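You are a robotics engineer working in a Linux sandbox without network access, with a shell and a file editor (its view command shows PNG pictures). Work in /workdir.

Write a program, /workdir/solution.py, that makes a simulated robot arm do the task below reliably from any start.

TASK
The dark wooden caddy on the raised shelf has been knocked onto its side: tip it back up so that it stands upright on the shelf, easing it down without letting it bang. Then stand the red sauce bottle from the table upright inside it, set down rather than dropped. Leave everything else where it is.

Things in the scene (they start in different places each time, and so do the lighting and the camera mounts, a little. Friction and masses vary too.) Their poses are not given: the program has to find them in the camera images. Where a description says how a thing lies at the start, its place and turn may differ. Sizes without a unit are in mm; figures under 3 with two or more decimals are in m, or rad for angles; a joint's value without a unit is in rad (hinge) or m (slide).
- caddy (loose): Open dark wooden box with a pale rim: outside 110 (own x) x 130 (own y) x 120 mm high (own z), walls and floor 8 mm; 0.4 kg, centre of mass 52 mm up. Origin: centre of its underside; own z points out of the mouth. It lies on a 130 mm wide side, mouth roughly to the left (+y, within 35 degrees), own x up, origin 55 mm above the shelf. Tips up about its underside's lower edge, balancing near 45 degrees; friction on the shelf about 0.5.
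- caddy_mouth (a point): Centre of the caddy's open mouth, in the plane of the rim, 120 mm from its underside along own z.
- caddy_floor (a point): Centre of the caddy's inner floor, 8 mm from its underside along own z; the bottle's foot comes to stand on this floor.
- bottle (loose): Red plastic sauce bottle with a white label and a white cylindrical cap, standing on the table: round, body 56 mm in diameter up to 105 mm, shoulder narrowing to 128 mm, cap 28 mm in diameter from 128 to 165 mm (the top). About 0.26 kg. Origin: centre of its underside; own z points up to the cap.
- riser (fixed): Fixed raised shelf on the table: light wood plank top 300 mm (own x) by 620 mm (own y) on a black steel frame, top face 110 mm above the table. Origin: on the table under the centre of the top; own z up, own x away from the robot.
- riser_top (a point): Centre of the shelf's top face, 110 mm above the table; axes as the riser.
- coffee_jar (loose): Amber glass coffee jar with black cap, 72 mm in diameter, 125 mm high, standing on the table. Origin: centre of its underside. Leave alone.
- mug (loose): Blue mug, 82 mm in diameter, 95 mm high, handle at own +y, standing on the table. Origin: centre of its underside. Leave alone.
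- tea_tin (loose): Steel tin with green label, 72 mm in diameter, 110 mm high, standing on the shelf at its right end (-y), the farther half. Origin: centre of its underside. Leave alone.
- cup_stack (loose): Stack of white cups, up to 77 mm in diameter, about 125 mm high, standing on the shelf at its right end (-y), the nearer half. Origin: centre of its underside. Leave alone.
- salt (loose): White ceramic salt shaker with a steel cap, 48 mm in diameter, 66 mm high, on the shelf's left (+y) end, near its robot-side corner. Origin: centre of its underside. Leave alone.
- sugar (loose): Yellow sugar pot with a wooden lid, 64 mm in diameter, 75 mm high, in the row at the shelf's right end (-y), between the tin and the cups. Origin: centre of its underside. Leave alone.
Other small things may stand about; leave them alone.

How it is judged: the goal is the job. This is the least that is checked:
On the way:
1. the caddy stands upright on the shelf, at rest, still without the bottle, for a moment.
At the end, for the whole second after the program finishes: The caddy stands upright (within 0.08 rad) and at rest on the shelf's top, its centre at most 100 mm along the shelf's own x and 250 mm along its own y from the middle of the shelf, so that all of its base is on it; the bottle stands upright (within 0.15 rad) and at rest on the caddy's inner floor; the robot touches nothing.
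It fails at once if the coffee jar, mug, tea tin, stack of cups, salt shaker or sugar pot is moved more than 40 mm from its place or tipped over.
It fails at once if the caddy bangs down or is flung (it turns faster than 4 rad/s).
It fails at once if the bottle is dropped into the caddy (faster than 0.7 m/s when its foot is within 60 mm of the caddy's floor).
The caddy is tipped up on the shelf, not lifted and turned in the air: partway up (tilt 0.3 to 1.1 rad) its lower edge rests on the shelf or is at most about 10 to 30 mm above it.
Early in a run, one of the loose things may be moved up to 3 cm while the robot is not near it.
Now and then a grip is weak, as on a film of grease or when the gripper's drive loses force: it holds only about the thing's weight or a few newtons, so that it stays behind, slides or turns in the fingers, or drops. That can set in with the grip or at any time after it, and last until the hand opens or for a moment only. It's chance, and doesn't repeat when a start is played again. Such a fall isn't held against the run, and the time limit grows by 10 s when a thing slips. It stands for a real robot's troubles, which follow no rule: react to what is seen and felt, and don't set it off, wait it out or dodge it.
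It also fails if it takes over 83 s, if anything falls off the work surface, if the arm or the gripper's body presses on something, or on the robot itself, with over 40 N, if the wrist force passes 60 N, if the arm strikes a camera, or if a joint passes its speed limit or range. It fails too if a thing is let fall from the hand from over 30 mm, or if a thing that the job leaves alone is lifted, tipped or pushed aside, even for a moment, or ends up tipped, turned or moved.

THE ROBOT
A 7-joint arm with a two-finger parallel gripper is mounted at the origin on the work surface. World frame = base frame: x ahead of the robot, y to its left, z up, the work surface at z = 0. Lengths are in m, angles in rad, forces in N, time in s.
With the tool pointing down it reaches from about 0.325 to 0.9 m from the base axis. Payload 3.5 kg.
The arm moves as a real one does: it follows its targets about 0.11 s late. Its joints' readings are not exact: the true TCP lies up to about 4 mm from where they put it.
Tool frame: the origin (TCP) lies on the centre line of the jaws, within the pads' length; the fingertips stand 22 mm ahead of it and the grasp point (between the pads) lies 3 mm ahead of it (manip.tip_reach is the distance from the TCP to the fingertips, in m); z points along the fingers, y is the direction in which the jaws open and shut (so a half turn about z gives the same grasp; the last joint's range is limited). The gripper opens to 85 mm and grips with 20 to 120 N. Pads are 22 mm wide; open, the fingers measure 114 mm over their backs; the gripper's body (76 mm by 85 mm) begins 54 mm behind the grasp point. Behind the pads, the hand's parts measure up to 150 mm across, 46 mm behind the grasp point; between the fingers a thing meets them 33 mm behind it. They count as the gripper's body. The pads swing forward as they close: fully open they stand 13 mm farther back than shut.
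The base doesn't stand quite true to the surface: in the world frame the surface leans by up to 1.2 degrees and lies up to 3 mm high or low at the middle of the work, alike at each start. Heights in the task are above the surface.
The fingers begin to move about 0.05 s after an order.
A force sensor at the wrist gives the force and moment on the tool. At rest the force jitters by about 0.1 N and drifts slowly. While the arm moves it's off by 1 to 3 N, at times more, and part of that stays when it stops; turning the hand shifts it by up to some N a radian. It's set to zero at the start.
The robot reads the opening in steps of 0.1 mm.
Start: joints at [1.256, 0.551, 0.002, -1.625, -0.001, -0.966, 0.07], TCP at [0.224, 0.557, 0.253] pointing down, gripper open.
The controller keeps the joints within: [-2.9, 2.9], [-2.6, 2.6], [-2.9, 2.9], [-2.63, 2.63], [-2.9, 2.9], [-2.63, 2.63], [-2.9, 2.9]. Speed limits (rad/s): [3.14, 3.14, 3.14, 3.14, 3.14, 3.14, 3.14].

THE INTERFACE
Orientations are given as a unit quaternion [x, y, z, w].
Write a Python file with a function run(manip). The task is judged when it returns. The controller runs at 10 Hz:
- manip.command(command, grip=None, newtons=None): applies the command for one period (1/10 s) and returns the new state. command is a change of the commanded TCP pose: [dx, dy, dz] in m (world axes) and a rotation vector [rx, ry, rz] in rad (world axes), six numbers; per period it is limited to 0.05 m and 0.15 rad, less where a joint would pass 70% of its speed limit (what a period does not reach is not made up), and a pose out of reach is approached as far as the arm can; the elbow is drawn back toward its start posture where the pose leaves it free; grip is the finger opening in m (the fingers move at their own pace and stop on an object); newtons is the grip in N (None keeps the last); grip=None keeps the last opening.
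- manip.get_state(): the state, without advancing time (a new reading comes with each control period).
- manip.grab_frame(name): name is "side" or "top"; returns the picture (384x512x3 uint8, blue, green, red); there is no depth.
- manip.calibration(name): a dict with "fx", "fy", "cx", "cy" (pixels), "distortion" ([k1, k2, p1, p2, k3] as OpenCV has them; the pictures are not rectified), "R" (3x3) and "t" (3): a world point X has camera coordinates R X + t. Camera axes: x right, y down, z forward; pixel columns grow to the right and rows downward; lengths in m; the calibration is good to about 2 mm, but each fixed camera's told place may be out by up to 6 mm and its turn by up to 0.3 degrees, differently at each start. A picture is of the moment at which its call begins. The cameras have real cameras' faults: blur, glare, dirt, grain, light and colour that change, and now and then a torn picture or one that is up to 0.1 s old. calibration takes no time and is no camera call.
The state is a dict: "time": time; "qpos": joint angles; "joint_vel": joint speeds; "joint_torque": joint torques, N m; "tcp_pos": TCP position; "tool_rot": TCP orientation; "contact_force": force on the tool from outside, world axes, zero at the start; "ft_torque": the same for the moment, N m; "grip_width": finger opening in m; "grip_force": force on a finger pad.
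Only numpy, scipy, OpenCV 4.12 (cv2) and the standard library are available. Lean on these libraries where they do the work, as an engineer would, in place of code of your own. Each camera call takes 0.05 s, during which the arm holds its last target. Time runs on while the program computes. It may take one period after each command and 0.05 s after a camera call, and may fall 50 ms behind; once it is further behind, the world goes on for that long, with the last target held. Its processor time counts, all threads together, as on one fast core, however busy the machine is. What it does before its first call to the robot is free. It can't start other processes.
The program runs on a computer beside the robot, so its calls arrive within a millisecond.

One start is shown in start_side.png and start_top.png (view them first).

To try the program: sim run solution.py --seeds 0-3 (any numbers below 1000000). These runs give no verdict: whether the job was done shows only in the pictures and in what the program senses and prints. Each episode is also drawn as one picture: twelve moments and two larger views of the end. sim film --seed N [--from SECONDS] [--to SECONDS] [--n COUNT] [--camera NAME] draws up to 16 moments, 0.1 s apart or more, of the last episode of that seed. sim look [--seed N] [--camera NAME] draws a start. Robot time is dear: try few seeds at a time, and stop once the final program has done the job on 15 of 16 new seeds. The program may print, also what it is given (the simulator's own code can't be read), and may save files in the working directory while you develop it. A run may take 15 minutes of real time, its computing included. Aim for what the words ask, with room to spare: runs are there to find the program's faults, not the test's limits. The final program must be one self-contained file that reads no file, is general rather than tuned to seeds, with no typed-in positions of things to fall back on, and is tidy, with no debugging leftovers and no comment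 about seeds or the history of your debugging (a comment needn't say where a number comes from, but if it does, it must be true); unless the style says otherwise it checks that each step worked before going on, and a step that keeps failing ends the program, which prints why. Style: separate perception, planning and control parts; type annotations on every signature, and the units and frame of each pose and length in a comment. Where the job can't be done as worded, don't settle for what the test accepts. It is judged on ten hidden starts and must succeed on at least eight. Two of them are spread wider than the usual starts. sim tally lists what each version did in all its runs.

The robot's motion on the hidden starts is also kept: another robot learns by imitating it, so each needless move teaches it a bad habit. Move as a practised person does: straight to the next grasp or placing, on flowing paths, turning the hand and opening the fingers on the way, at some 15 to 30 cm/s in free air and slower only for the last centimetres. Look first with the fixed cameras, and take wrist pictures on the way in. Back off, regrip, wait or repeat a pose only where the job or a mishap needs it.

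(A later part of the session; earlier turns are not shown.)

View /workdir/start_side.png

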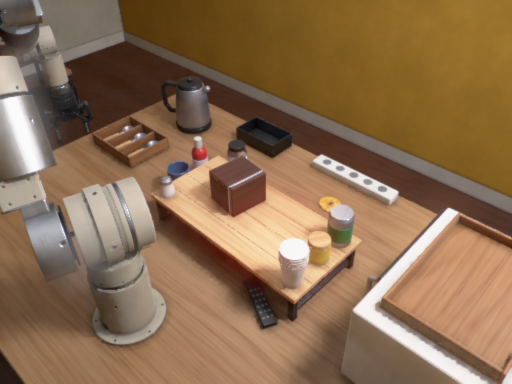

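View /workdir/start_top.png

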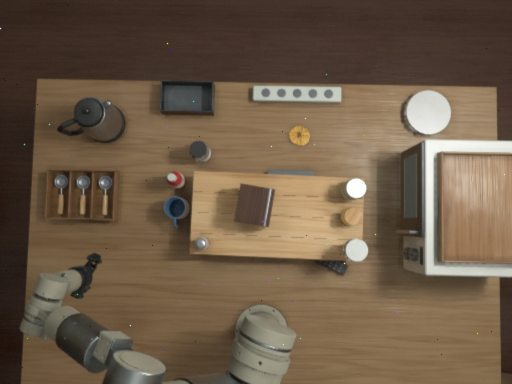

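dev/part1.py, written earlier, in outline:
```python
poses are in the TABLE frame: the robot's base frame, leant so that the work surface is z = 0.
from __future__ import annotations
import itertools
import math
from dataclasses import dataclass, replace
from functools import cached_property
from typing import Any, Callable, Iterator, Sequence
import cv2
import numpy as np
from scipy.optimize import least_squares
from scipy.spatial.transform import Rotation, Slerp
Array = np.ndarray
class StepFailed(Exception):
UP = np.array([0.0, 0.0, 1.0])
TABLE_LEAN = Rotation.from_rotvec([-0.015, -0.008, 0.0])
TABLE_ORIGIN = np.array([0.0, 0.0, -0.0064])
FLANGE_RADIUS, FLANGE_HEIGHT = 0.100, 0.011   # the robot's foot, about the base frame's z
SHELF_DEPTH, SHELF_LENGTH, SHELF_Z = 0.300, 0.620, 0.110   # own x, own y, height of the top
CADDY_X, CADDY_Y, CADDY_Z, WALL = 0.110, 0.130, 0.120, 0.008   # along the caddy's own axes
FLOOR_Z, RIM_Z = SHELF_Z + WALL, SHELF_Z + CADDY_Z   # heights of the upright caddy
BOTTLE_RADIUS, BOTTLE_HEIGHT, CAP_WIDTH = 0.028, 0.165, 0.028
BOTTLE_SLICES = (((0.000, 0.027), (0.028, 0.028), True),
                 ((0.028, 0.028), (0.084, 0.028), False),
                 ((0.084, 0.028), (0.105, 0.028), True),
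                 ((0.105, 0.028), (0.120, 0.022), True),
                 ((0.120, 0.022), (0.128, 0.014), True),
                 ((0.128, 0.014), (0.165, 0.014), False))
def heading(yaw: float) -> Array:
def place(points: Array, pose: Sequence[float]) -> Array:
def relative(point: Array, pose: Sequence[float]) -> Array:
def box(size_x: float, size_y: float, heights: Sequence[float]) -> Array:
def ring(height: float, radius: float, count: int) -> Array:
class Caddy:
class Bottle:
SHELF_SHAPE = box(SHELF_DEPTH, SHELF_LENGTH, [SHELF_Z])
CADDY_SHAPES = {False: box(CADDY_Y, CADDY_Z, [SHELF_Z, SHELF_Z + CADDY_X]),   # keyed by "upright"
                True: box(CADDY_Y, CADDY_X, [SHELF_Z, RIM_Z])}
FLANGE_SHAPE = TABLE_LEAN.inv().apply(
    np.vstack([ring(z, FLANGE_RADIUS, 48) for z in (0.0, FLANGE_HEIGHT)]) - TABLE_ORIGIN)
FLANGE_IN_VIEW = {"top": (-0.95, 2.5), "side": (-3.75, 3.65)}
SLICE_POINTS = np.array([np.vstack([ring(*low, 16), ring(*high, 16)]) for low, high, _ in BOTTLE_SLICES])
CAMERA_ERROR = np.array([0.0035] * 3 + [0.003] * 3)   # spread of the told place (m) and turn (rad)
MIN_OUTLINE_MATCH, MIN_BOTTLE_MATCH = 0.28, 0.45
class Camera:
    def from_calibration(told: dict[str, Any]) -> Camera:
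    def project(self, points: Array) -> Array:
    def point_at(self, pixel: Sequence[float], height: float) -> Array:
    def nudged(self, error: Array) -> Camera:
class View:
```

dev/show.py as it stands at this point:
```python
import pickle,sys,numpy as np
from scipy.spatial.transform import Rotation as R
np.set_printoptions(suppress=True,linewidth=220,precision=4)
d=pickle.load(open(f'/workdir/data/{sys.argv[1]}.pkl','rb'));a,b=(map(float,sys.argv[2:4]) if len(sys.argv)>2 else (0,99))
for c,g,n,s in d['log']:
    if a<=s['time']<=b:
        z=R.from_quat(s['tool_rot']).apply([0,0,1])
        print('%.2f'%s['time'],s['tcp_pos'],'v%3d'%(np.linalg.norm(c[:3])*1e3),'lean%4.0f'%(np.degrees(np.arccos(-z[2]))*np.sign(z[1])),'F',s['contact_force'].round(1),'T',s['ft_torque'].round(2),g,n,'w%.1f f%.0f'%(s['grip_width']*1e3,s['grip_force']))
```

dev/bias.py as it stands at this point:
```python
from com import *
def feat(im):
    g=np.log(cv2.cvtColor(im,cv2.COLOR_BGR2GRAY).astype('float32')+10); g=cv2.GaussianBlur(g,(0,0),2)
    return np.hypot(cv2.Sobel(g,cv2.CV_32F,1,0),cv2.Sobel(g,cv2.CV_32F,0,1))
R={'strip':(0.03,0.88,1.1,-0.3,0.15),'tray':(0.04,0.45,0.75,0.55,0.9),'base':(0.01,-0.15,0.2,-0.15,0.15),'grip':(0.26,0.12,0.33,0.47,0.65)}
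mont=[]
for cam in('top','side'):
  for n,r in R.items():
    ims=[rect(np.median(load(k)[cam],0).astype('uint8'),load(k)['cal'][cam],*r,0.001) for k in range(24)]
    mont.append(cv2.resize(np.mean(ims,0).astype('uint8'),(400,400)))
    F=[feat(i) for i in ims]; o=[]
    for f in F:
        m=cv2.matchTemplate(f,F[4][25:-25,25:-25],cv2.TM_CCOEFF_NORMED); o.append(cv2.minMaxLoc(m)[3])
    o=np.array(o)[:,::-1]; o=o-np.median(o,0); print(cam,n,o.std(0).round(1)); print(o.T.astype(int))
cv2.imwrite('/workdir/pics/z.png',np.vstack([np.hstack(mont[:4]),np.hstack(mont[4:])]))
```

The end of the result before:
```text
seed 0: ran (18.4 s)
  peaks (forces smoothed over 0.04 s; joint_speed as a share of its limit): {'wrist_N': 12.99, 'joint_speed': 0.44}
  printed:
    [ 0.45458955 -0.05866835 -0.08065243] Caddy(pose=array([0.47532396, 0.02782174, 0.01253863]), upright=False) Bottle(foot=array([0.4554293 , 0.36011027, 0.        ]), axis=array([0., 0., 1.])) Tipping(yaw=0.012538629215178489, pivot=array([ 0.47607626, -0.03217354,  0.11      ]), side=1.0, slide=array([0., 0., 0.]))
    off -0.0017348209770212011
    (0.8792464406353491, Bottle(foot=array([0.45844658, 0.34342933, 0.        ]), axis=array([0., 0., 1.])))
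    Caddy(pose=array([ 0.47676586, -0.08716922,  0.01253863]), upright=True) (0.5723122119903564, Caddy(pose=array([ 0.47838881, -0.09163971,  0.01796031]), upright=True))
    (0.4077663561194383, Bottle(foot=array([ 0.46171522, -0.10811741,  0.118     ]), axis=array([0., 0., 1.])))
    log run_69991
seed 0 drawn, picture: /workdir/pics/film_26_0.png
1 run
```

View /workdir/pics/film_26_0.png

```bash
cd /workdir; python3 dev/show.py run_69991; sim film --seed 0 --from 3 --to 9 --n 12
```

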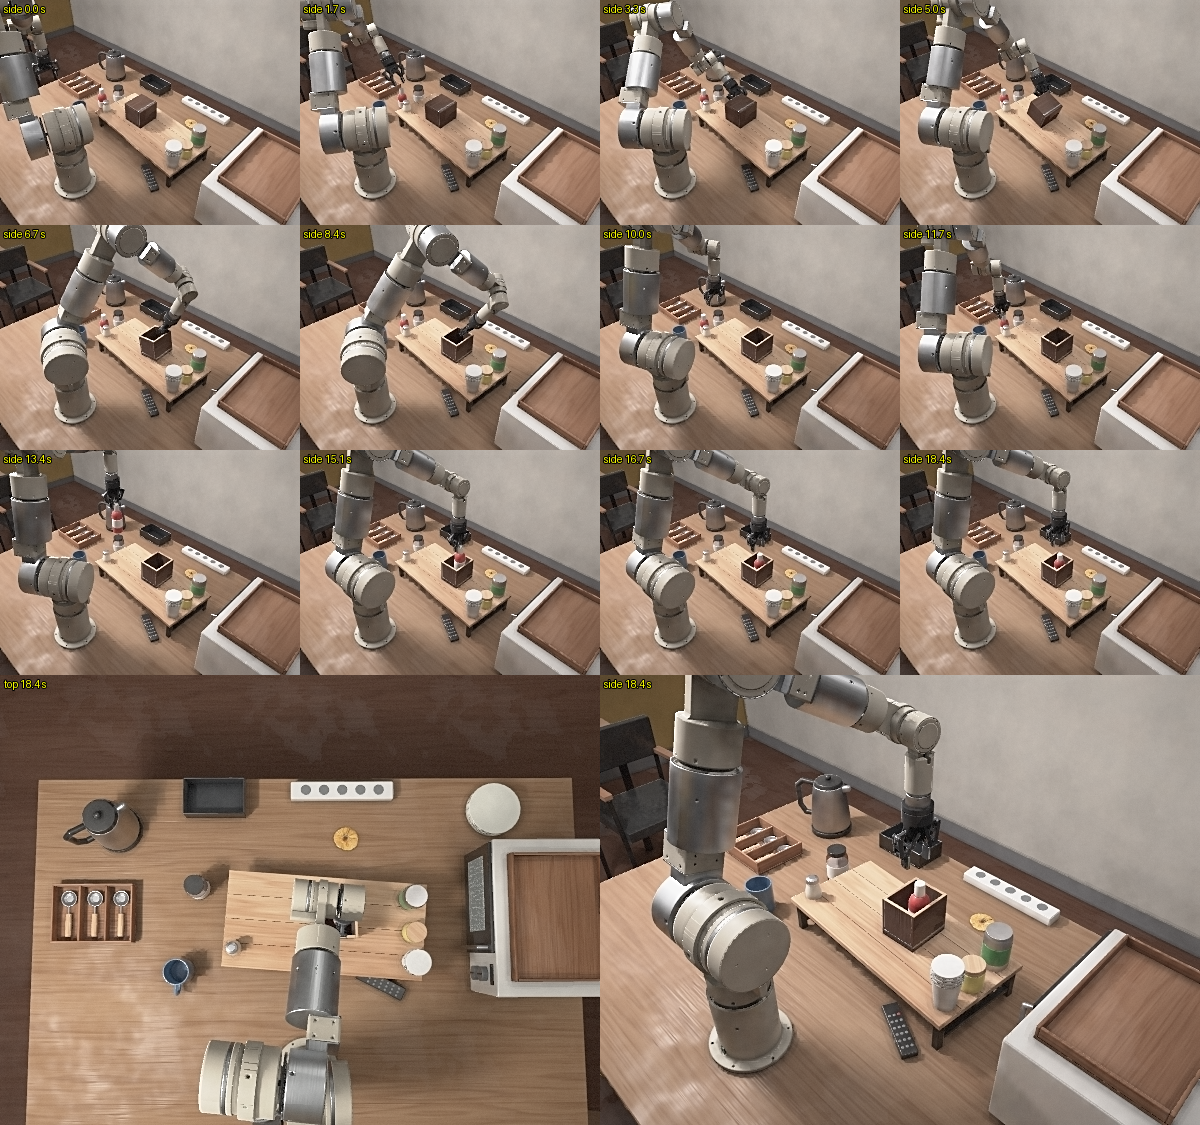

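```text
0.40 [0.2229 0.5563 0.2479] v  3 lean  -1 F [-0.4  0.2 -0.1] T [0.   0.03 0.01] 0.045 None w79.9 f0
0.50 [0.2247 0.5541 0.2492] v 10 lean  -0 F [-1.  1. -0.] T [ 0.06  0.07 -0.01] 0.045 None w66.2 f0
0.60 [0.2316 0.5454 0.2513] v 17 lean  -0 F [-1.3  0.5 -0.1] T [ 0.04  0.06 -0.  ] 0.045 None w51.6 f0
0.70 [0.2424 0.5318 0.2529] v 23 lean  -1 F [-1.4  0.5  0.2] T [ 0.04  0.03 -0.02] 0.045 None w45.0 f0
0.80 [0.2561 0.513  0.2533] v 27 lean  -2 F [-1.2  0.4 -0.6] T [0.06 0.02 0.01] 0.045 None w45.0 f0
0.90 [0.2722 0.4911 0.2534] v 27 lean  -5 F [-0.9 -0.7 -0.3] T [ 0.06  0.01 -0.01] 0.045 None w45.0 f0
1.00 [0.2884 0.4689 0.2528] v 27 lean  -8 F [-0.1  0.1 -0.9] T [0.11 0.   0.01] 0.045 None w45.0 f0
1.10 [0.3048 0.447  0.2521] v 27 lean -12 F [-0.2 -0.  -0.5] T [ 0.18 -0.01  0.  ] 0.045 None w45.0 f0
1.20 [0.3211 0.4252 0.2515] v 27 lean -17 F [ 0.6  1.  -0.7] T [ 0.24 -0.03  0.01] 0.045 None w45.0 f0
1.30 [0.3374 0.4033 0.2511] v 27 lean -22 F [-1.6 -0.1 -0.6] T [ 0.31 -0.01  0.01] 0.045 None w45.0 f0
1.40 [0.3538 0.3813 0.2508] v 27 lean -27 F [-0.3  1.5 -1. ] T [ 0.36 -0.02 -0.  ] 0.045 None w45.0 f0
1.50 [0.3701 0.3593 0.2507] v 27 lean -32 F [-0.   1.1 -0.6] T [ 0.46 -0.01  0.01] 0.045 None w45.0 f0
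1.60 [0.3864 0.3372 0.2508] v 27 lean -37 F [-0.4  1.1 -0.3] T [ 0.51 -0.03  0.  ] 0.045 None w45.0 f0
1.70 [0.4027 0.3152 0.251 ] v 27 lean -42 F [-0.5  0.2 -0.9] T [ 0.54 -0.01 -0.01] 0.045 None w45.0 f0
1.80 [0.4193 0.2934 0.2513] v 27 lean -46 F [-1.2  0.6 -1.2] T [ 0.61 -0.   -0.  ] 0.045 None w45.0 f0
1.90 [0.4359 0.2716 0.2518] v 27 lean -50 F [-0.  -0.2 -0.9] T [ 0.63 -0.01  0.  ] 0.045 None w45.0 f0
2.00 [0.452  0.2493 0.2524] v 27 lean -53 F [-0.7 -0.4 -0.4] T [ 0.62  0.03 -0.01] 0.045 None w45.0 f0
2.10 [0.4684 0.2271 0.2516] v 27 lean -55 F [-0.8 -0.1  0.1] T [0.66 0.03 0.  ] 0.045 None w45.0 f0
2.20 [0.4846 0.2054 0.2475] v 27 lean -56 F [-1.6 -0.7 -0.4] T [ 0.68  0.03 -0.03] 0.045 None w45.0 f0
2.30 [0.5003 0.184  0.2398] v 27 lean -56 F [-0.6  0.4  0.3] T [0.65 0.04 0.  ] 0.045 None w45.0 f0
2.40 [0.5147 0.164  0.2284] v 24 lean -56 F [-0.2 -0.8 -1.3] T [0.65 0.04 0.02] 0.045 None w45.0 f0
2.50 [0.5256 0.147  0.2151] v 17 lean -56 F [-0.3 -0.8 -1.4] T [ 0.68 -0.    0.03] 0.045 None w45.0 f0
2.60 [0.5314 0.1333 0.2037] v 15 lean -56 F [-0.5 -1.  -1.1] T [0.7  0.01 0.03] 0.045 None w45.0 f0
2.70 [0.534  0.1212 0.1942] v 14 lean -56 F [-0.4  0.2 -1.5] T [ 0.69  0.02 -0.  ] 0.045 None w45.0 f0
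2.80 [0.5344 0.1096 0.1863] v  9 lean -56 F [-0.  -0.7 -1.8] T [0.68 0.01 0.  ] 0.045 None w45.0 f0
2.90 [0.5346 0.101  0.1809] v  8 lean -56 F [-0.2 -0.9 -0.7] T [ 0.68  0.03 -0.  ] 0.045 None w45.0 f0
3.00 [0.5348 0.0941 0.1764] v  8 lean -56 F [-0.9 -1.1 -0.6] T [0.69 0.02 0.01] 0.045 None w45.0 f0
3.10 [0.5347 0.087  0.1717] v  8 lean -56 F [-0.1  0.3 -0.6] T [ 0.68  0.04 -0.  ] 0.045 None w45.0 f0
3.20 [0.5343 0.08   0.1672] v  3 lean -56 F [-0.8 -1.1 -1.1] T [ 0.68  0.05 -0.02] 0.045 None w45.0 f0
3.30 [0.5342 0.0765 0.1649] v  0 lean -56 F [-0.6 -0.8 -1.1] T [ 0.71  0.05 -0.02] 0.045 None w45.0 f0
3.40 [0.5349 0.0761 0.1645] v  0 lean -56 F [-0.5 -0.5 -0.8] T [0.67 0.04 0.03] 0.0 80.0 w39.1 f0
3.50 [0.5344 0.0756 0.1646] v  0 lean -56 F [-0.7 -0.4 -0.9] T [ 0.69  0.03 -0.02] 0.0 80.0 w24.3 f0
3.60 [0.534  0.0758 0.1646] v  0 lean -56 F [-2.2 -1.2 -1.1] T [ 0.45  0.22 -0.3 ] 0.0 80.0 w9.2 f1
3.70 [0.5345 0.076  0.1647] v  0 lean -56 F [-1.  -0.6 -0.4] T [ 0.57  0.01 -0.04] 0.0 80.0 w7.1 f78
3.80 [0.5345 0.0759 0.1647] v  0 lean -56 F [-0.6 -1.   0. ] T [ 0.47 -0.05  0.02] 0.0 80.0 w7.1 f78
3.90 [0.5345 0.076  0.1647] v  0 lean -56 F [-0.2 -1.3  0.6] T [ 0.34 -0.11  0.03] 0.0 80.0 w7.1 f78
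4.00 [0.5345 0.076  0.1647] v  1 lean -56 F [-0.8 -1.   0.5] T [ 0.01 -0.13 -0.01] 0.0 80.0 w7.1 f78
4.10 [0.5344 0.0759 0.1657] v  2 lean -55 F [-0.5 -1.6 -0.2] T [ 0.03 -0.13  0.05] 0.0 80.0 w7.1 f78
4.20 [0.5343 0.0753 0.1678] v  3 lean -54 F [-0.3 -1.5 -0.8] T [ 0.31 -0.08  0.04] 0.0 80.0 w7.1 f78
4.30 [0.5343 0.0737 0.1705] v  3 lean -53 F [-0.5 -1.  -2.4] T [ 0.69 -0.03  0.03] 0.0 80.0 w7.1 f78
4.40 [0.5345 0.0715 0.1739] v  4 lean -51 F [-1.3  0.2 -4. ] T [ 1.21 -0.04 -0.07] 0.0 80.0 w7.1 f78
4.50 [0.5345 0.0688 0.1776] v  4 lean -49 F [-0.5 -0.1 -5.3] T [ 1.38 -0.15 -0.  ] 0.0 80.0 w7.1 f78
4.60 [0.5345 0.066  0.1816] v  5 lean -46 F [-0.2  0.2 -5.6] T [ 1.46 -0.21  0.01] 0.0 80.0 w7.1 f78
4.70 [0.5344 0.0624 0.1857] v  5 lean -44 F [-0.8 -0.6 -5.4] T [ 1.41 -0.23  0.01] 0.0 80.0 w7.1 f78
4.80 [0.5343 0.0584 0.1902] v  6 lean -41 F [-0.8 -0.3 -6. ] T [ 1.35 -0.22 -0.  ] 0.0 80.0 w7.1 f78
4.90 [0.5341 0.0537 0.1947] v  6 lean -38 F [-0.2 -0.4 -5.2] T [ 1.27 -0.22  0.01] 0.0 80.0 w7.1 f78
5.00 [0.534  0.0485 0.1994] v  6 lean -35 F [-0.1 -0.4 -5.3] T [ 1.19 -0.22  0.  ] 0.0 80.0 w7.1 f78
5.10 [0.5339 0.0428 0.2039] v  7 lean -31 F [-1.3  0.2 -6.1] T [ 1.1  -0.23  0.01] 0.0 80.0 w7.1 f78
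5.20 [0.5337 0.0366 0.2082] v  7 lean -28 F [-0.5 -0.8 -5.8] T [ 1.   -0.23  0.  ] 0.0 80.0 w7.1 f78
5.30 [0.5335 0.0299 0.2123] v  7 lean -24 F [-0.1 -0.2 -5.5] T [ 0.89 -0.24  0.  ] 0.0 80.0 w7.1 f78
5.40 [0.5333 0.0228 0.216 ] v  7 lean -21 F [-1.1  0.7 -6. ] T [ 0.79 -0.25  0.02] 0.0 80.0 w7.1 f78
5.50 [0.5331 0.0154 0.2192] v  7 lean -17 F [-1.2 -0.4 -5. ] T [ 0.66 -0.24  0.01] 0.0 80.0 w7.1 f78
5.60 [0.5329 0.0077 0.222 ] v  8 lean -13 F [-0.8  0.2 -4.6] T [ 0.55 -0.24  0.01] 0.0 80.0 w7.1 f78
5.70 [ 0.5327 -0.0002  0.2243] v  8 lean  -9 F [-0.5 -0.1 -4.3] T [ 0.43 -0.26  0.01] 0.0 80.0 w7.1 f78
5.80 [ 0.532  -0.0083  0.2257] v  7 lean  -5 F [-0.6 -0.1 -4.8] T [ 0.29 -0.19 -0.02] 0.0 80.0 w7.1 f78
5.90 [ 0.5322 -0.0162  0.2269] v  7 lean  -2 F [-0.5 -0.9 -4. ] T [ 0.18 -0.26 -0.  ] 0.0 80.0 w7.1 f78
6.00 [ 0.5323 -0.0241  0.2276] v  7 lean   2 F [ 0.2  0.5 -4. ] T [ 0.07 -0.26  0.01] 0.0 80.0 w7.1 f78
6.10 [ 0.5323 -0.0318  0.2277] v  7 lean   6 F [-0.3  0.5 -4.3] T [-0.05 -0.25  0.  ] 0.0 80.0 w7.1 f78
6.20 [ 0.5324 -0.0394  0.2279] v  7 lean   9 F [-0.8 -0.1 -4. ] T [-0.17 -0.24  0.  ] 0.0 80.0 w7.1 f78
6.30 [ 0.5327 -0.0466  0.2272] v  6 lean  13 F [-1.2 -0.7 -4.4] T [-0.28 -0.25 -0.  ] 0.0 80.0 w7.1 f78
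6.40 [ 0.5328 -0.0534  0.2259] v  6 lean  16 F [-0.7 -0.1 -4.9] T [-0.4  -0.25 -0.01] 0.0 80.0 w7.1 f78
6.50 [ 0.5329 -0.0597  0.2243] v  6 lean  19 F [-1.3 -0.2 -4.7] T [-0.49 -0.24 -0.01] 0.0 80.0 w7.1 f78
6.60 [ 0.5331 -0.0656  0.2226] v  5 lean  22 F [-0.5 -0.4 -2.8] T [-0.41 -0.18 -0.03] 0.0 80.0 w7.1 f78
6.70 [ 0.5334 -0.0708  0.2209] v  4 lean  24 F [ 1.1 -0.2 -0.4] T [-0.29 -0.13 -0.07] 0.0 80.0 w7.1 f78
6.80 [ 0.5336 -0.0754  0.2193] v  4 lean  27 F [ 0.2 -0.5  0.4] T [-0.16 -0.1  -0.07] 0.0 80.0 w7.1 f79
6.90 [ 0.5338 -0.0793  0.2178] v  3 lean  29 F [-0.1 -0.5  1.9] T [-0.17 -0.05 -0.09] 0.0 80.0 w7.1 f79
7.00 [ 0.5342 -0.0822  0.2163] v  2 lean  30 F [-1.1 -2.1  4.9] T [-0.16  0.26  0.18] 0.0 80.0 w7.1 f79
7.10 [ 0.5348 -0.0838  0.2149] v  1 lean  32 F [-1.3 -1.9  6.6] T [0.12 0.31 0.23] 0.0 80.0 w7.1 f79
7.20 [ 0.5351 -0.0852  0.214 ] v  1 lean  33 F [-1.5 -1.6  4.7] T [0.04 0.2  0.2 ] 0.0 80.0 w7.1 f79
7.30 [ 0.5351 -0.0862  0.2135] v  0 lean  34 F [-1.7 -1.2  1.3] T [-0.31  0.19  0.21] 0.0 80.0 w7.1 f79
7.40 [ 0.5356 -0.0861  0.2134] v  1 lean  34 F [-1.  -0.6 -0.9] T [-0.58  0.15  0.12] 0.0 20.0 w7.1 f78
7.50 [ 0.5359 -0.0857  0.2133] v  1 lean  34 F [-0.8 -1.3  1.5] T [-0.35  0.24  0.13] 0.0 20.0 w7.1 f79
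7.60 [ 0.5361 -0.0857  0.2131] v  1 lean  34 F [-1.3 -2.7  7.1] T [0.16 0.35 0.23] 0.0 20.0 w7.1 f79
7.70 [ 0.5361 -0.0855  0.2129] v  0 lean  34 F [-1.8 -3.  12.7] T [0.75 0.4  0.3 ] 0.0 20.0 w7.1 f80
7.80 [ 0.5362 -0.0856  0.2129] v  0 lean  34 F [-1.9 -2.7 13. ] T [0.81 0.48 0.33] 0.0 20.0 w7.1 f80
7.90 [ 0.5363 -0.0856  0.212 ] v  0 lean  34 F [-2.   0.4  1. ] T [-0.42  0.13  0.06] 0.045 20.0 w13.0 f0
8.00 [ 0.5364 -0.0856  0.2114] v  0 lean  34 F [-0.7 -0.1  0.6] T [-0.44  0.04  0.  ] 0.045 20.0 w27.9 f0
8.20 [ 0.5361 -0.0858  0.2112] v  3 lean  34 F [-0.5  0.   0.2] T [-0.43  0.01 -0.01] 0.045 20.0 w45.0 f0
8.30 [ 0.5353 -0.0855  0.2141] v 10 lean  34 F [-0.4 -0.2 -0.4] T [-0.48  0.03  0.03] 0.045 20.0 w45.0 f0
8.40 [ 0.5353 -0.0854  0.2245] v 17 lean  34 F [-0.6 -0.3  0.2] T [-0.47  0.03  0.01] 0.045 20.0 w45.0 f0
8.50 [ 0.5357 -0.0851  0.2423] v 23 lean  34 F [-0.6  0.1 -0.3] T [-0.45  0.02  0.  ] 0.045 20.0 w45.0 f0
8.60 [ 0.5362 -0.0847  0.2651] v 21 lean  34 F [-0.1 -1.2  0.3] T [-0.45  0.03 -0.03] 0.06 20.0 w50.9 f0
8.70 [ 0.5358 -0.0805  0.2856] v 16 lean  34 F [-0.3 -1.8  1.7] T [-0.45  0.02 -0.01] 0.06 20.0 w59.9 f0
8.80 [ 0.5339 -0.069   0.2978] v 20 lean  34 F [ 0.9 -1.4  1. ] T [-0.47 -0.03 -0.04] 0.06 20.0 w60.0 f0
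8.90 [ 0.5293 -0.0488  0.3015] v 26 lean  33 F [-0.2 -1.8  0.7] T [-0.47  0.    0.  ] 0.06 20.0 w60.0 f0
9.00 [ 0.5238 -0.0227  0.3008] v 27 lean  32 F [-0.7 -1.3  1.3] T [-0.45  0.03  0.  ] 0.06 20.0 w60.0 f0
9.10 [0.5186 0.0053 0.2996] v 27 lean  31 F [-1.3 -0.5  0.5] T [-0.39  0.03  0.  ] 0.06 20.0 w60.0 f0
9.20 [0.5134 0.0329 0.2982] v 27 lean  28 F [-0.4 -1.1 -0.1] T [-0.38  0.03  0.01] 0.06 20.0 w60.0 f0
9.30 [0.5082 0.0601 0.2966] v 27 lean  26 F [-0.9 -0.6 -0.2] T [-0.33  0.05 -0.01] 0.06 20.0 w60.0 f0
9.40 [0.503  0.0872 0.2949] v 27 lean  23 F [-1.8 -0.3  1.6] T [-0.29  0.04  0.01] 0.06 20.0 w60.0 f0
9.50 [0.4978 0.1143 0.2931] v 27 lean  20 F [-1.4 -0.   0.6] T [-0.26  0.07  0.  ] 0.06 20.0 w60.0 f0
9.60 [0.4927 0.1414 0.2914] v 27 lean  17 F [ 0.8 -0.9  1.8] T [-0.22  0.06  0.01] 0.06 20.0 w60.0 f0
9.70 [0.4876 0.1685 0.2897] v 27 lean  14 F [0.  0.4 0. ] T [-0.18  0.02  0.01] 0.06 20.0 w60.0 f0
9.80 [0.482  0.1955 0.2878] v 27 lean  10 F [-0.8  0.3  0.5] T [-0.13  0.04 -0.01] 0.06 20.0 w60.0 f0
9.90 [0.4778 0.223  0.286 ] v 27 lean   8 F [-1.4  0.8 -0.4] T [-0.09  0.03 -0.  ] 0.06 20.0 w60.0 f0
10.00 [0.4731 0.2504 0.2839] v 27 lean   5 F [-0.6  1.4 -0.6] T [-0.07  0.02  0.  ] 0.06 20.0 w60.0 f0
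10.10 [0.4683 0.2777 0.2818] v 27 lean   3 F [ 0.2  0.1 -0.1] T [-0.04  0.05 -0.  ] 0.06 20.0 w60.0 f0
10.20 [0.4639 0.305  0.2787] v 27 lean   1 F [-0.9  1.2  0. ] T [0.02 0.04 0.02] 0.06 20.0 w60.0 f0
10.30 [0.4596 0.3309 0.2704] v 24 lean  -1 F [-0.   1.1  1.3] T [ 0.13  0.   -0.  ] 0.06 20.0 w60.0 f0
10.40 [0.4558 0.3495 0.2547] v 25 lean  -1 F [-1.1  1.7  1.2] T [0.09 0.02 0.  ] 0.06 20.0 w60.0 f0
10.50 [0.4542 0.3609 0.2327] v 25 lean  -1 F [-0.1  0.9  1.4] T [ 0.1   0.02 -0.  ] 0.06 20.0 w60.0 f0
10.60 [0.453  0.364  0.2078] v 19 lean  -1 F [-0.   0.1 -0.5] T [ 0.07  0.03 -0.02] 0.06 20.0 w60.0 f0
10.70 [0.4527 0.3632 0.1877] v 12 lean  -1 F [ 0.3 -0.4  0.1] T [0.02 0.05 0.01] 0.06 20.0 w60.0 f0
10.80 [0.4537 0.3627 0.1745] v  9 lean  -1 F [-1.3 -0.8 -0.2] T [ 0.01  0.06 -0.  ] 0.06 20.0 w60.0 f0
10.90 [0.4555 0.3626 0.1651] v  9 lean  -1 F [ 0.1 -0.2  0. ] T [ 0.02  0.04 -0.01] 0.06 20.0 w60.0 f0
11.00 [0.4563 0.3622 0.1556] v  9 lean  -1 F [-0.2 -0.  -0.3] T [0.02 0.04 0.  ] 0.06 20.0 w60.0 f0
11.10 [0.4558 0.3615 0.1464] v  3 lean  -1 F [-0.5 -0.5 -0.9] T [0.02 0.03 0.  ] 0.06 20.0 w60.0 f0
11.30 [0.4558 0.3615 0.1419] v  0 lean  -1 F [-0.5 -0.   0. ] T [ 0.02  0.03 -0.  ] 0.0 25.0 w54.1 f0
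11.40 [0.4553 0.3613 0.1418] v  0 lean  -1 F [-0.8 -0.1 -0.3] T [ 0.    0.05 -0.01] 0.0 25.0 w39.3 f0
11.50 [0.4556 0.3615 0.1423] v  0 lean  -1 F [-0.5  0.4 -0.3] T [0.03 0.13 0.  ] 0.0 25.0 w24.3 f0
11.60 [0.4555 0.3618 0.1424] v  0 lean  -1 F [-2.1 -0.   3.9] T [-0.08  0.34 -0.02] 0.0 25.0 w20.6 f19
11.70 [0.4557 0.3618 0.1423] v  0 lean  -1 F [-2.4 -0.   5.7] T [-0.09  0.45 -0.03] 0.0 25.0 w20.6 f19
11.80 [0.4557 0.3618 0.1424] v  3 lean  -1 F [-1.4  0.1  1.6] T [-0.05  0.27 -0.04] 0.0 25.0 w20.6 f19
11.90 [0.4545 0.361  0.1439] v 10 lean  -1 F [-0.2 -0.  -5.4] T [0.12 0.06 0.  ] 0.0 25.0 w20.6 f19
12.00 [0.454  0.3611 0.1543] v 17 lean  -1 F [-0.3 -0.6 -5.5] T [ 0.09  0.04 -0.01] 0.0 25.0 w20.6 f19
12.10 [0.4546 0.3621 0.1729] v 24 lean  -1 F [-0.3  0.1 -4.9] T [ 0.09  0.   -0.01] 0.0 25.0 w20.6 f19
12.20 [0.4547 0.3626 0.1971] v 27 lean  -1 F [-0.3 -0.7 -3.3] T [ 0.1   0.04 -0.  ] 0.0 25.0 w20.6 f19
12.30 [0.455  0.3626 0.2251] v 27 lean  -1 F [-0.7  0.2 -4.1] T [0.05 0.02 0.01] 0.0 25.0 w20.6 f19
12.40 [0.4546 0.3633 0.2534] v 27 lean  -1 F [-1.5  0.6 -4.5] T [ 0.08  0.03 -0.01] 0.0 25.0 w20.6 f19
12.50 [0.4537 0.3641 0.2812] v 27 lean  -1 F [-0.8  1.1 -4. ] T [ 0.06  0.02 -0.02] 0.0 25.0 w20.6 f19
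12.60 [0.4529 0.3648 0.3088] v 27 lean  -1 F [-0.3  1.2 -3. ] T [0.1  0.04 0.  ] 0.0 25.0 w20.6 f19
12.70 [0.4525 0.3648 0.3362] v 27 lean  -1 F [-0.8 -0.6 -3.6] T [ 0.14  0.04 -0.01] 0.0 25.0 w20.6 f19
12.80 [0.4522 0.3616 0.3633] v 27 lean  -1 F [-1.1  1.5 -3.4] T [0.18 0.05 0.01] 0.0 25.0 w20.6 f19
12.90 [0.4524 0.3526 0.3886] v 27 lean  -1 F [-0.6  1.4 -3.4] T [0.22 0.03 0.  ] 0.0 25.0 w20.6 f19
13.00 [0.4531 0.336  0.4093] v 27 lean  -1 F [-0.3  0.5 -2.4] T [ 0.24  0.04 -0.01] 0.0 25.0 w20.6 f19
13.10 [0.4549 0.3119 0.4235] v 28 lean  -1 F [ 0.1  1.5 -2.7] T [ 0.12 -0.    0.  ] 0.0 25.0 w20.6 f19
13.20 [0.4562 0.2846 0.4304] v 28 lean  -1 F [-0.7  0.3 -2.1] T [0.11 0.05 0.01] 0.0 25.0 w20.6 f19
13.30 [0.4566 0.2559 0.4319] v 28 lean  -1 F [ 0.2 -0.1 -4.2] T [ 0.05  0.1  -0.  ] 0.0 25.0 w20.6 f19
13.40 [0.4579 0.2279 0.4319] v 27 lean  -1 F [-0.1  0.2 -3.8] T [ 0.08  0.05 -0.02] 0.0 25.0 w20.6 f19
13.50 [0.4593 0.2001 0.4319] v 27 lean  -1 F [-1.   0.6 -3.9] T [ 0.09  0.05 -0.01] 0.0 25.0 w20.6 f19
13.60 [0.4607 0.1724 0.4319] v 27 lean  -1 F [-0.7  0.5 -4.6] T [0.07 0.04 0.01] 0.0 25.0 w20.6 f19
13.70 [0.4622 0.1448 0.4321] v 27 lean  -1 F [-0.6  0.  -3.8] T [0.08 0.03 0.01] 0.0 25.0 w20.6 f19
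13.80 [0.4636 0.1172 0.4323] v 27 lean  -1 F [-1.3 -1.1 -2.6] T [0.1  0.02 0.  ] 0.0 25.0 w20.6 f19
13.90 [0.465  0.0895 0.4326] v 27 lean  -1 F [-1.3 -0.6 -3.4] T [ 0.1   0.05 -0.01] 0.0 25.0 w20.6 f19
14.00 [0.4664 0.0619 0.4328] v 27 lean  -1 F [-1.   0.8 -2.4] T [0.1  0.03 0.  ] 0.0 25.0 w20.6 f19
14.10 [0.4675 0.0343 0.4332] v 27 lean  -1 F [-0.7  0.8 -2.3] T [0.08 0.01 0.01] 0.0 25.0 w20.6 f19
14.20 [0.4684 0.0066 0.4335] v 27 lean  -1 F [-0.6  0.5 -3.5] T [0.1  0.05 0.  ] 0.0 25.0 w20.6 f19
14.30 [ 0.4701 -0.0208  0.4337] v 26 lean  -1 F [-0.2  0.6 -3. ] T [0.06 0.   0.  ] 0.0 25.0 w20.6 f19
14.40 [ 0.4717 -0.047   0.4317] v 20 lean  -1 F [ 0.2 -2.1 -2.7] T [-0.06  0.01  0.02] 0.0 25.0 w20.6 f19
14.50 [ 0.4736 -0.0664  0.4239] v 19 lean  -1 F [ 0.3 -0.6 -1.7] T [-0.07 -0.05  0.01] 0.0 25.0 w20.6 f19
14.60 [ 0.4742 -0.0778  0.4086] v 19 lean  -1 F [-0.4 -0.8 -2.8] T [-0.06  0.01  0.01] 0.0 25.0 w20.6 f19
14.70 [ 0.4742 -0.0821  0.3894] v 19 lean  -1 F [-0.3 -0.2 -3.8] T [ 0.03  0.02 -0.  ] 0.0 25.0 w20.6 f19
14.80 [ 0.474  -0.0834  0.3696] v 20 lean  -1 F [-0.7  0.6 -2.8] T [0.24 0.01 0.  ] 0.0 25.0 w20.6 f19
14.90 [ 0.4743 -0.0833  0.3496] v 19 lean  -1 F [-1.2 -0.2 -3.9] T [0.15 0.02 0.  ] 0.0 25.0 w20.6 f19
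15.00 [ 0.4744 -0.0831  0.3301] v 15 lean  -1 F [-0.9 -0.4 -4.4] T [0.08 0.02 0.01] 0.0 25.0 w20.6 f19
15.10 [ 0.4741 -0.083   0.3142] v  9 lean  -1 F [-0.7  0.8 -3.9] T [ 0.1   0.03 -0.01] 0.0 25.0 w20.6 f19
15.20 [ 0.4746 -0.0831  0.3041] v  7 lean  -1 F [-0.4 -0.2 -3.8] T [ 0.07  0.03 -0.  ] 0.0 25.0 w20.6 f19
15.30 [ 0.4754 -0.0831  0.2964] v  6 lean  -1 F [-0.6  0.  -3.7] T [ 0.07 -0.    0.01] 0.0 25.0 w20.6 f19
15.40 [ 0.4754 -0.0831  0.2889] v  6 lean  -1 F [-0.4 -0.1 -3.1] T [ 0.08  0.01 -0.  ] 0.0 25.0 w20.6 f19
15.50 [ 0.4751 -0.0832  0.2816] v  6 lean  -1 F [-0.3 -0.2 -3.1] T [ 0.1   0.04 -0.  ] 0.0 25.0 w20.6 f19
15.60 [ 0.4748 -0.0832  0.275 ] v  3 lean  -1 F [-0.  -0.4 -3.7] T [ 0.07  0.03 -0.02] 0.0 25.0 w20.6 f19
15.70 [ 0.4745 -0.0831  0.2708] v  0 lean  -1 F [-0.4  0.1 -3.9] T [0.1  0.02 0.01] 0.0 25.0 w20.6 f19
15.80 [ 0.4747 -0.0831  0.2698] v  1 lean  -1 F [-0.4  0.3 -3.5] T [0.08 0.03 0.  ] 0.0 25.0 w20.6 f19
15.90 [ 0.475  -0.083   0.2691] v  1 lean  -1 F [-0.3  0.2 -3.6] T [ 0.08 -0.    0.01] 0.0 25.0 w20.6 f19
16.00 [ 0.4749 -0.0829  0.2684] v  1 lean  -1 F [-1.4  1.3  3.5] T [ 0.2   0.23 -0.01] 0.0 25.0 w20.6 f20
16.10 [ 0.4753 -0.0832  0.2678] v  0 lean  -1 F [-0.4  0.4  0.3] T [ 0.02  0.04 -0.  ] 0.06 25.0 w26.5 f0
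16.20 [ 0.4748 -0.0832  0.267 ] v  0 lean  -1 F [-0.5  0.1 -0.1] T [ 0.02  0.05 -0.01] 0.06 25.0 w41.4 f0
16.30 [ 0.4748 -0.0833  0.2668] v  3 lean  -1 F [-0.  -0.1 -0.4] T [ 0. -0.  0.] 0.06 25.0 w56.3 f0
16.40 [ 0.4734 -0.083   0.2695] v 10 lean  -1 F [-1.4 -0.2 -0.9] T [ 0.02  0.04 -0.  ] 0.06 25.0 w60.0 f0
16.50 [ 0.4736 -0.0831  0.28  ] v 16 lean  -1 F [-0.5  0.3 -0.8] T [ 0.05  0.03 -0.  ] 0.06 25.0 w60.0 f0
16.60 [ 0.4741 -0.0834  0.2971] v 21 lean  -1 F [-1.  -0.3 -0.7] T [0.02 0.05 0.01] 0.06 25.0 w60.0 f0
16.70 [ 0.4747 -0.0832  0.3178] v 16 lean  -1 F [-1.   0.7  0.2] T [ 0.01  0.04 -0.01] 0.06 25.0 w60.0 f0
16.80 [ 0.475 -0.083  0.335] v 10 lean  -1 F [-0.   0.4  0.8] T [0.02 0.01 0.  ] 0.06 25.0 w60.0 f0
16.90 [ 0.4748 -0.0825  0.3455] v  3 lean  -1 F [0.3 0.1 0.8] T [ 0.01  0.01 -0.01] 0.06 25.0 w60.0 f0
17.00 [ 0.4742 -0.0816  0.3485] v  0 lean  -1 F [-0.5 -0.1  0.2] T [-0.01  0.02  0.03] 0.06 25.0 w60.0 f0
picture: /workdir/pics/part_0_0.png
```

View /workdir/pics/part_0_0.png

```bash
cd /workdir/dev; cat > piv.py <<'E'
import pickle,sys,numpy as np
from part1 import *
np.set_printoptions(suppress=True,linewidth=220,precision=1)
for nm in sys.argv[1:]:
  d=pickle.load(open(f'/workdir/data/{nm}.pkl','rb'));p0=None;print(nm)
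  for c,g,n,s in d['log']:
    if s['grip_force']>30 and s['grip_width']<0.012:
        P=TABLE_LEAN.inv().apply(s['tcp_pos']-TABLE_ORIGIN);Q=TABLE_LEAN.inv()*Rotation.from_quat(s['tool_rot'])
        if p0 is None:
            u=Q.apply([0,1,0]);m=np.cross(UP,u);piv=P-0.106*m;piv[2]=.11;p0=Q.inv().apply(piv-P);Q0=Q;piv0=piv
        print('%.1f tilt %.0f'%(s['time'],np.degrees((Q*Q0.inv()).magnitude())),(P+Q.apply(p0)-piv0)*1e3,s['contact_force'],'T',(s['ft_torque']*10))
E
python3 piv.py run_69991; cat > fr.py <<'E'
import pickle,sys,cv2,numpy as np
d=pickle.load(open(f'/workdir/data/{sys.argv[1]}.pkl','rb'));a=int(sys.argv[2]);T=[]
for t,n,f in d['frames'][a:]:
    f=cv2.resize(f[60:300,100:400],None,fx=2,fy=2,interpolation=cv2.INTER_CUBIC);cv2.putText(f,'%.1f'%t,(5,25),0,.8,(0,255,255),2);T.append(f)
T=T[:12]
while len(T)%3:T.append(T[0]*0)
cv2.imwrite('/workdir/pics/z.png',np.vstack([np.hstack(T[i:i+3]) for i in range(0,len(T),3)]))
E
python3 fr.py run_69991 6
```

View /workdir/pics/z.png

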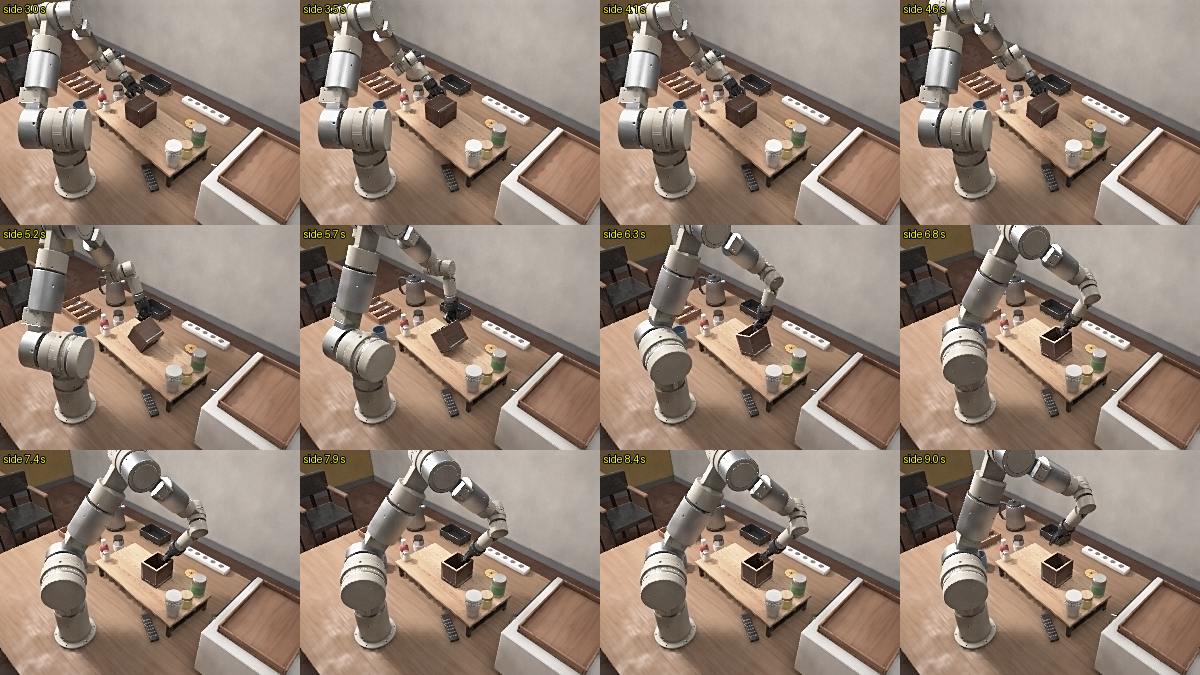

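```text
run_69991
3.7 tilt 0 [ 0. -0. -0.] [-1.  -0.6 -0.4] T [ 5.7  0.1 -0.4]
3.8 tilt 0 [-0.  -0.1  0. ] [-0.6 -1.   0. ] T [ 4.7 -0.5  0.2]
3.9 tilt 0 [-0. -0. -0.] [-0.2 -1.3  0.6] T [ 3.4 -1.1  0.3]
4.0 tilt 0 [ 0.   0.2 -0.4] [-0.8 -1.   0.5] T [ 0.1 -1.3 -0.1]
4.1 tilt 1 [-0.   0.8 -0.6] [-0.5 -1.6 -0.2] T [ 0.3 -1.3  0.5]
4.2 tilt 2 [-0.1  1.3 -0.6] [-0.3 -1.5 -0.8] T [ 3.1 -0.8  0.4]
4.3 tilt 3 [-0.1  1.3 -0.4] [-0.5 -1.  -2.4] T [ 6.9 -0.3  0.3]
4.4 tilt 5 [ 0.   1.  -0.2] [-1.3  0.2 -4. ] T [12.1 -0.4 -0.7]
4.5 tilt 7 [ 0.1  0.8 -0. ] [-0.5 -0.1 -5.3] T [13.8 -1.5 -0. ]
4.6 tilt 10 [-0.   0.8 -0. ] [-0.2  0.2 -5.6] T [14.6 -2.1  0.1]
4.7 tilt 12 [-0.2  0.6 -0.1] [-0.8 -0.6 -5.4] T [14.1 -2.3  0.1]
4.8 tilt 15 [-0.3  0.4 -0.1] [-0.8 -0.3 -6. ] T [13.5 -2.2 -0. ]
4.9 tilt 18 [-0.5  0.3 -0.1] [-0.2 -0.4 -5.2] T [12.7 -2.2  0.1]
5.0 tilt 21 [-0.7  0.  -0.1] [-0.1 -0.4 -5.3] T [11.9 -2.2  0. ]
5.1 tilt 25 [-0.9 -0.2 -0. ] [-1.3  0.2 -6.1] T [11.  -2.3  0.1]
5.2 tilt 28 [-1.1 -0.4 -0. ] [-0.5 -0.8 -5.8] T [10.  -2.3  0. ]
5.3 tilt 32 [-1.4 -0.6 -0.1] [-0.1 -0.2 -5.5] T [ 8.9 -2.4  0. ]
5.4 tilt 35 [-1.7 -0.9 -0.2] [-1.1  0.7 -6. ] T [ 7.9 -2.5  0.2]
5.5 tilt 39 [-2.  -1.1 -0.2] [-1.2 -0.4 -5. ] T [ 6.6 -2.4  0.1]
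5.6 tilt 43 [-2.3 -1.3 -0.4] [-0.8  0.2 -4.6] T [ 5.5 -2.4  0.1]
5.7 tilt 47 [-2.6 -1.6 -0.5] [-0.5 -0.1 -4.3] T [ 4.3 -2.6  0.1]
5.8 tilt 51 [-3.4 -1.8 -1. ] [-0.6 -0.1 -4.8] T [ 2.9 -1.9 -0.2]
5.9 tilt 54 [-3.2 -1.8 -1.1] [-0.5 -0.9 -4. ] T [ 1.8 -2.6 -0. ]
6.0 tilt 58 [-3.3 -2.  -1.3] [ 0.2  0.5 -4. ] T [ 0.7 -2.6  0.1]
6.1 tilt 62 [-3.3 -2.1 -1.4] [-0.3  0.5 -4.3] T [-0.5 -2.5  0. ]
6.2 tilt 65 [-3.1 -2.3 -1.2] [-0.8 -0.1 -4. ] T [-1.7 -2.4  0. ]
6.3 tilt 69 [-2.9 -2.4 -1.3] [-1.2 -0.7 -4.4] T [-2.8 -2.5 -0. ]
6.4 tilt 72 [-2.9 -2.5 -1.6] [-0.7 -0.1 -4.9] T [-4.  -2.5 -0.1]
6.5 tilt 75 [-2.9 -2.6 -2. ] [-1.3 -0.2 -4.7] T [-4.9 -2.4 -0.1]
6.6 tilt 78 [-2.7 -2.6 -2.3] [-0.5 -0.4 -2.8] T [-4.1 -1.8 -0.3]
6.7 tilt 80 [-2.4 -2.6 -2.4] [ 1.1 -0.2 -0.4] T [-2.9 -1.3 -0.7]
6.8 tilt 83 [-2.2 -2.5 -2.4] [ 0.2 -0.5  0.4] T [-1.6 -1.  -0.7]
6.9 tilt 85 [-2.1 -2.4 -2.3] [-0.1 -0.5  1.9] T [-1.7 -0.5 -0.9]
7.0 tilt 86 [-1.9 -1.8 -2.3] [-1.1 -2.1  4.9] T [-1.6  2.6  1.8]
7.1 tilt 88 [-1.4 -0.5 -2.3] [-1.3 -1.9  6.6] T [1.2 3.1 2.3]
7.2 tilt 89 [-1.2  0.1 -2.2] [-1.5 -1.6  4.7] T [0.4 2.  2. ]
7.3 tilt 90 [-1.2  0.3 -2. ] [-1.7 -1.2  1.3] T [-3.1  1.9  2.1]
7.4 tilt 90 [-0.7  0.9 -1.9] [-1.  -0.6 -0.9] T [-5.8  1.5  1.2]
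7.5 tilt 90 [-0.3  1.5 -2. ] [-0.8 -1.3  1.5] T [-3.5  2.4  1.3]
7.6 tilt 90 [-0.2  1.6 -2.1] [-1.3 -2.7  7.1] T [1.6 3.5 2.3]
7.7 tilt 90 [-0.1  2.  -2.1] [-1.8 -3.  12.7] T [7.5 4.  3. ]
7.8 tilt 90 [-0.1  2.  -2.1] [-1.9 -2.7 13. ] T [8.1 4.8 3.3]
```

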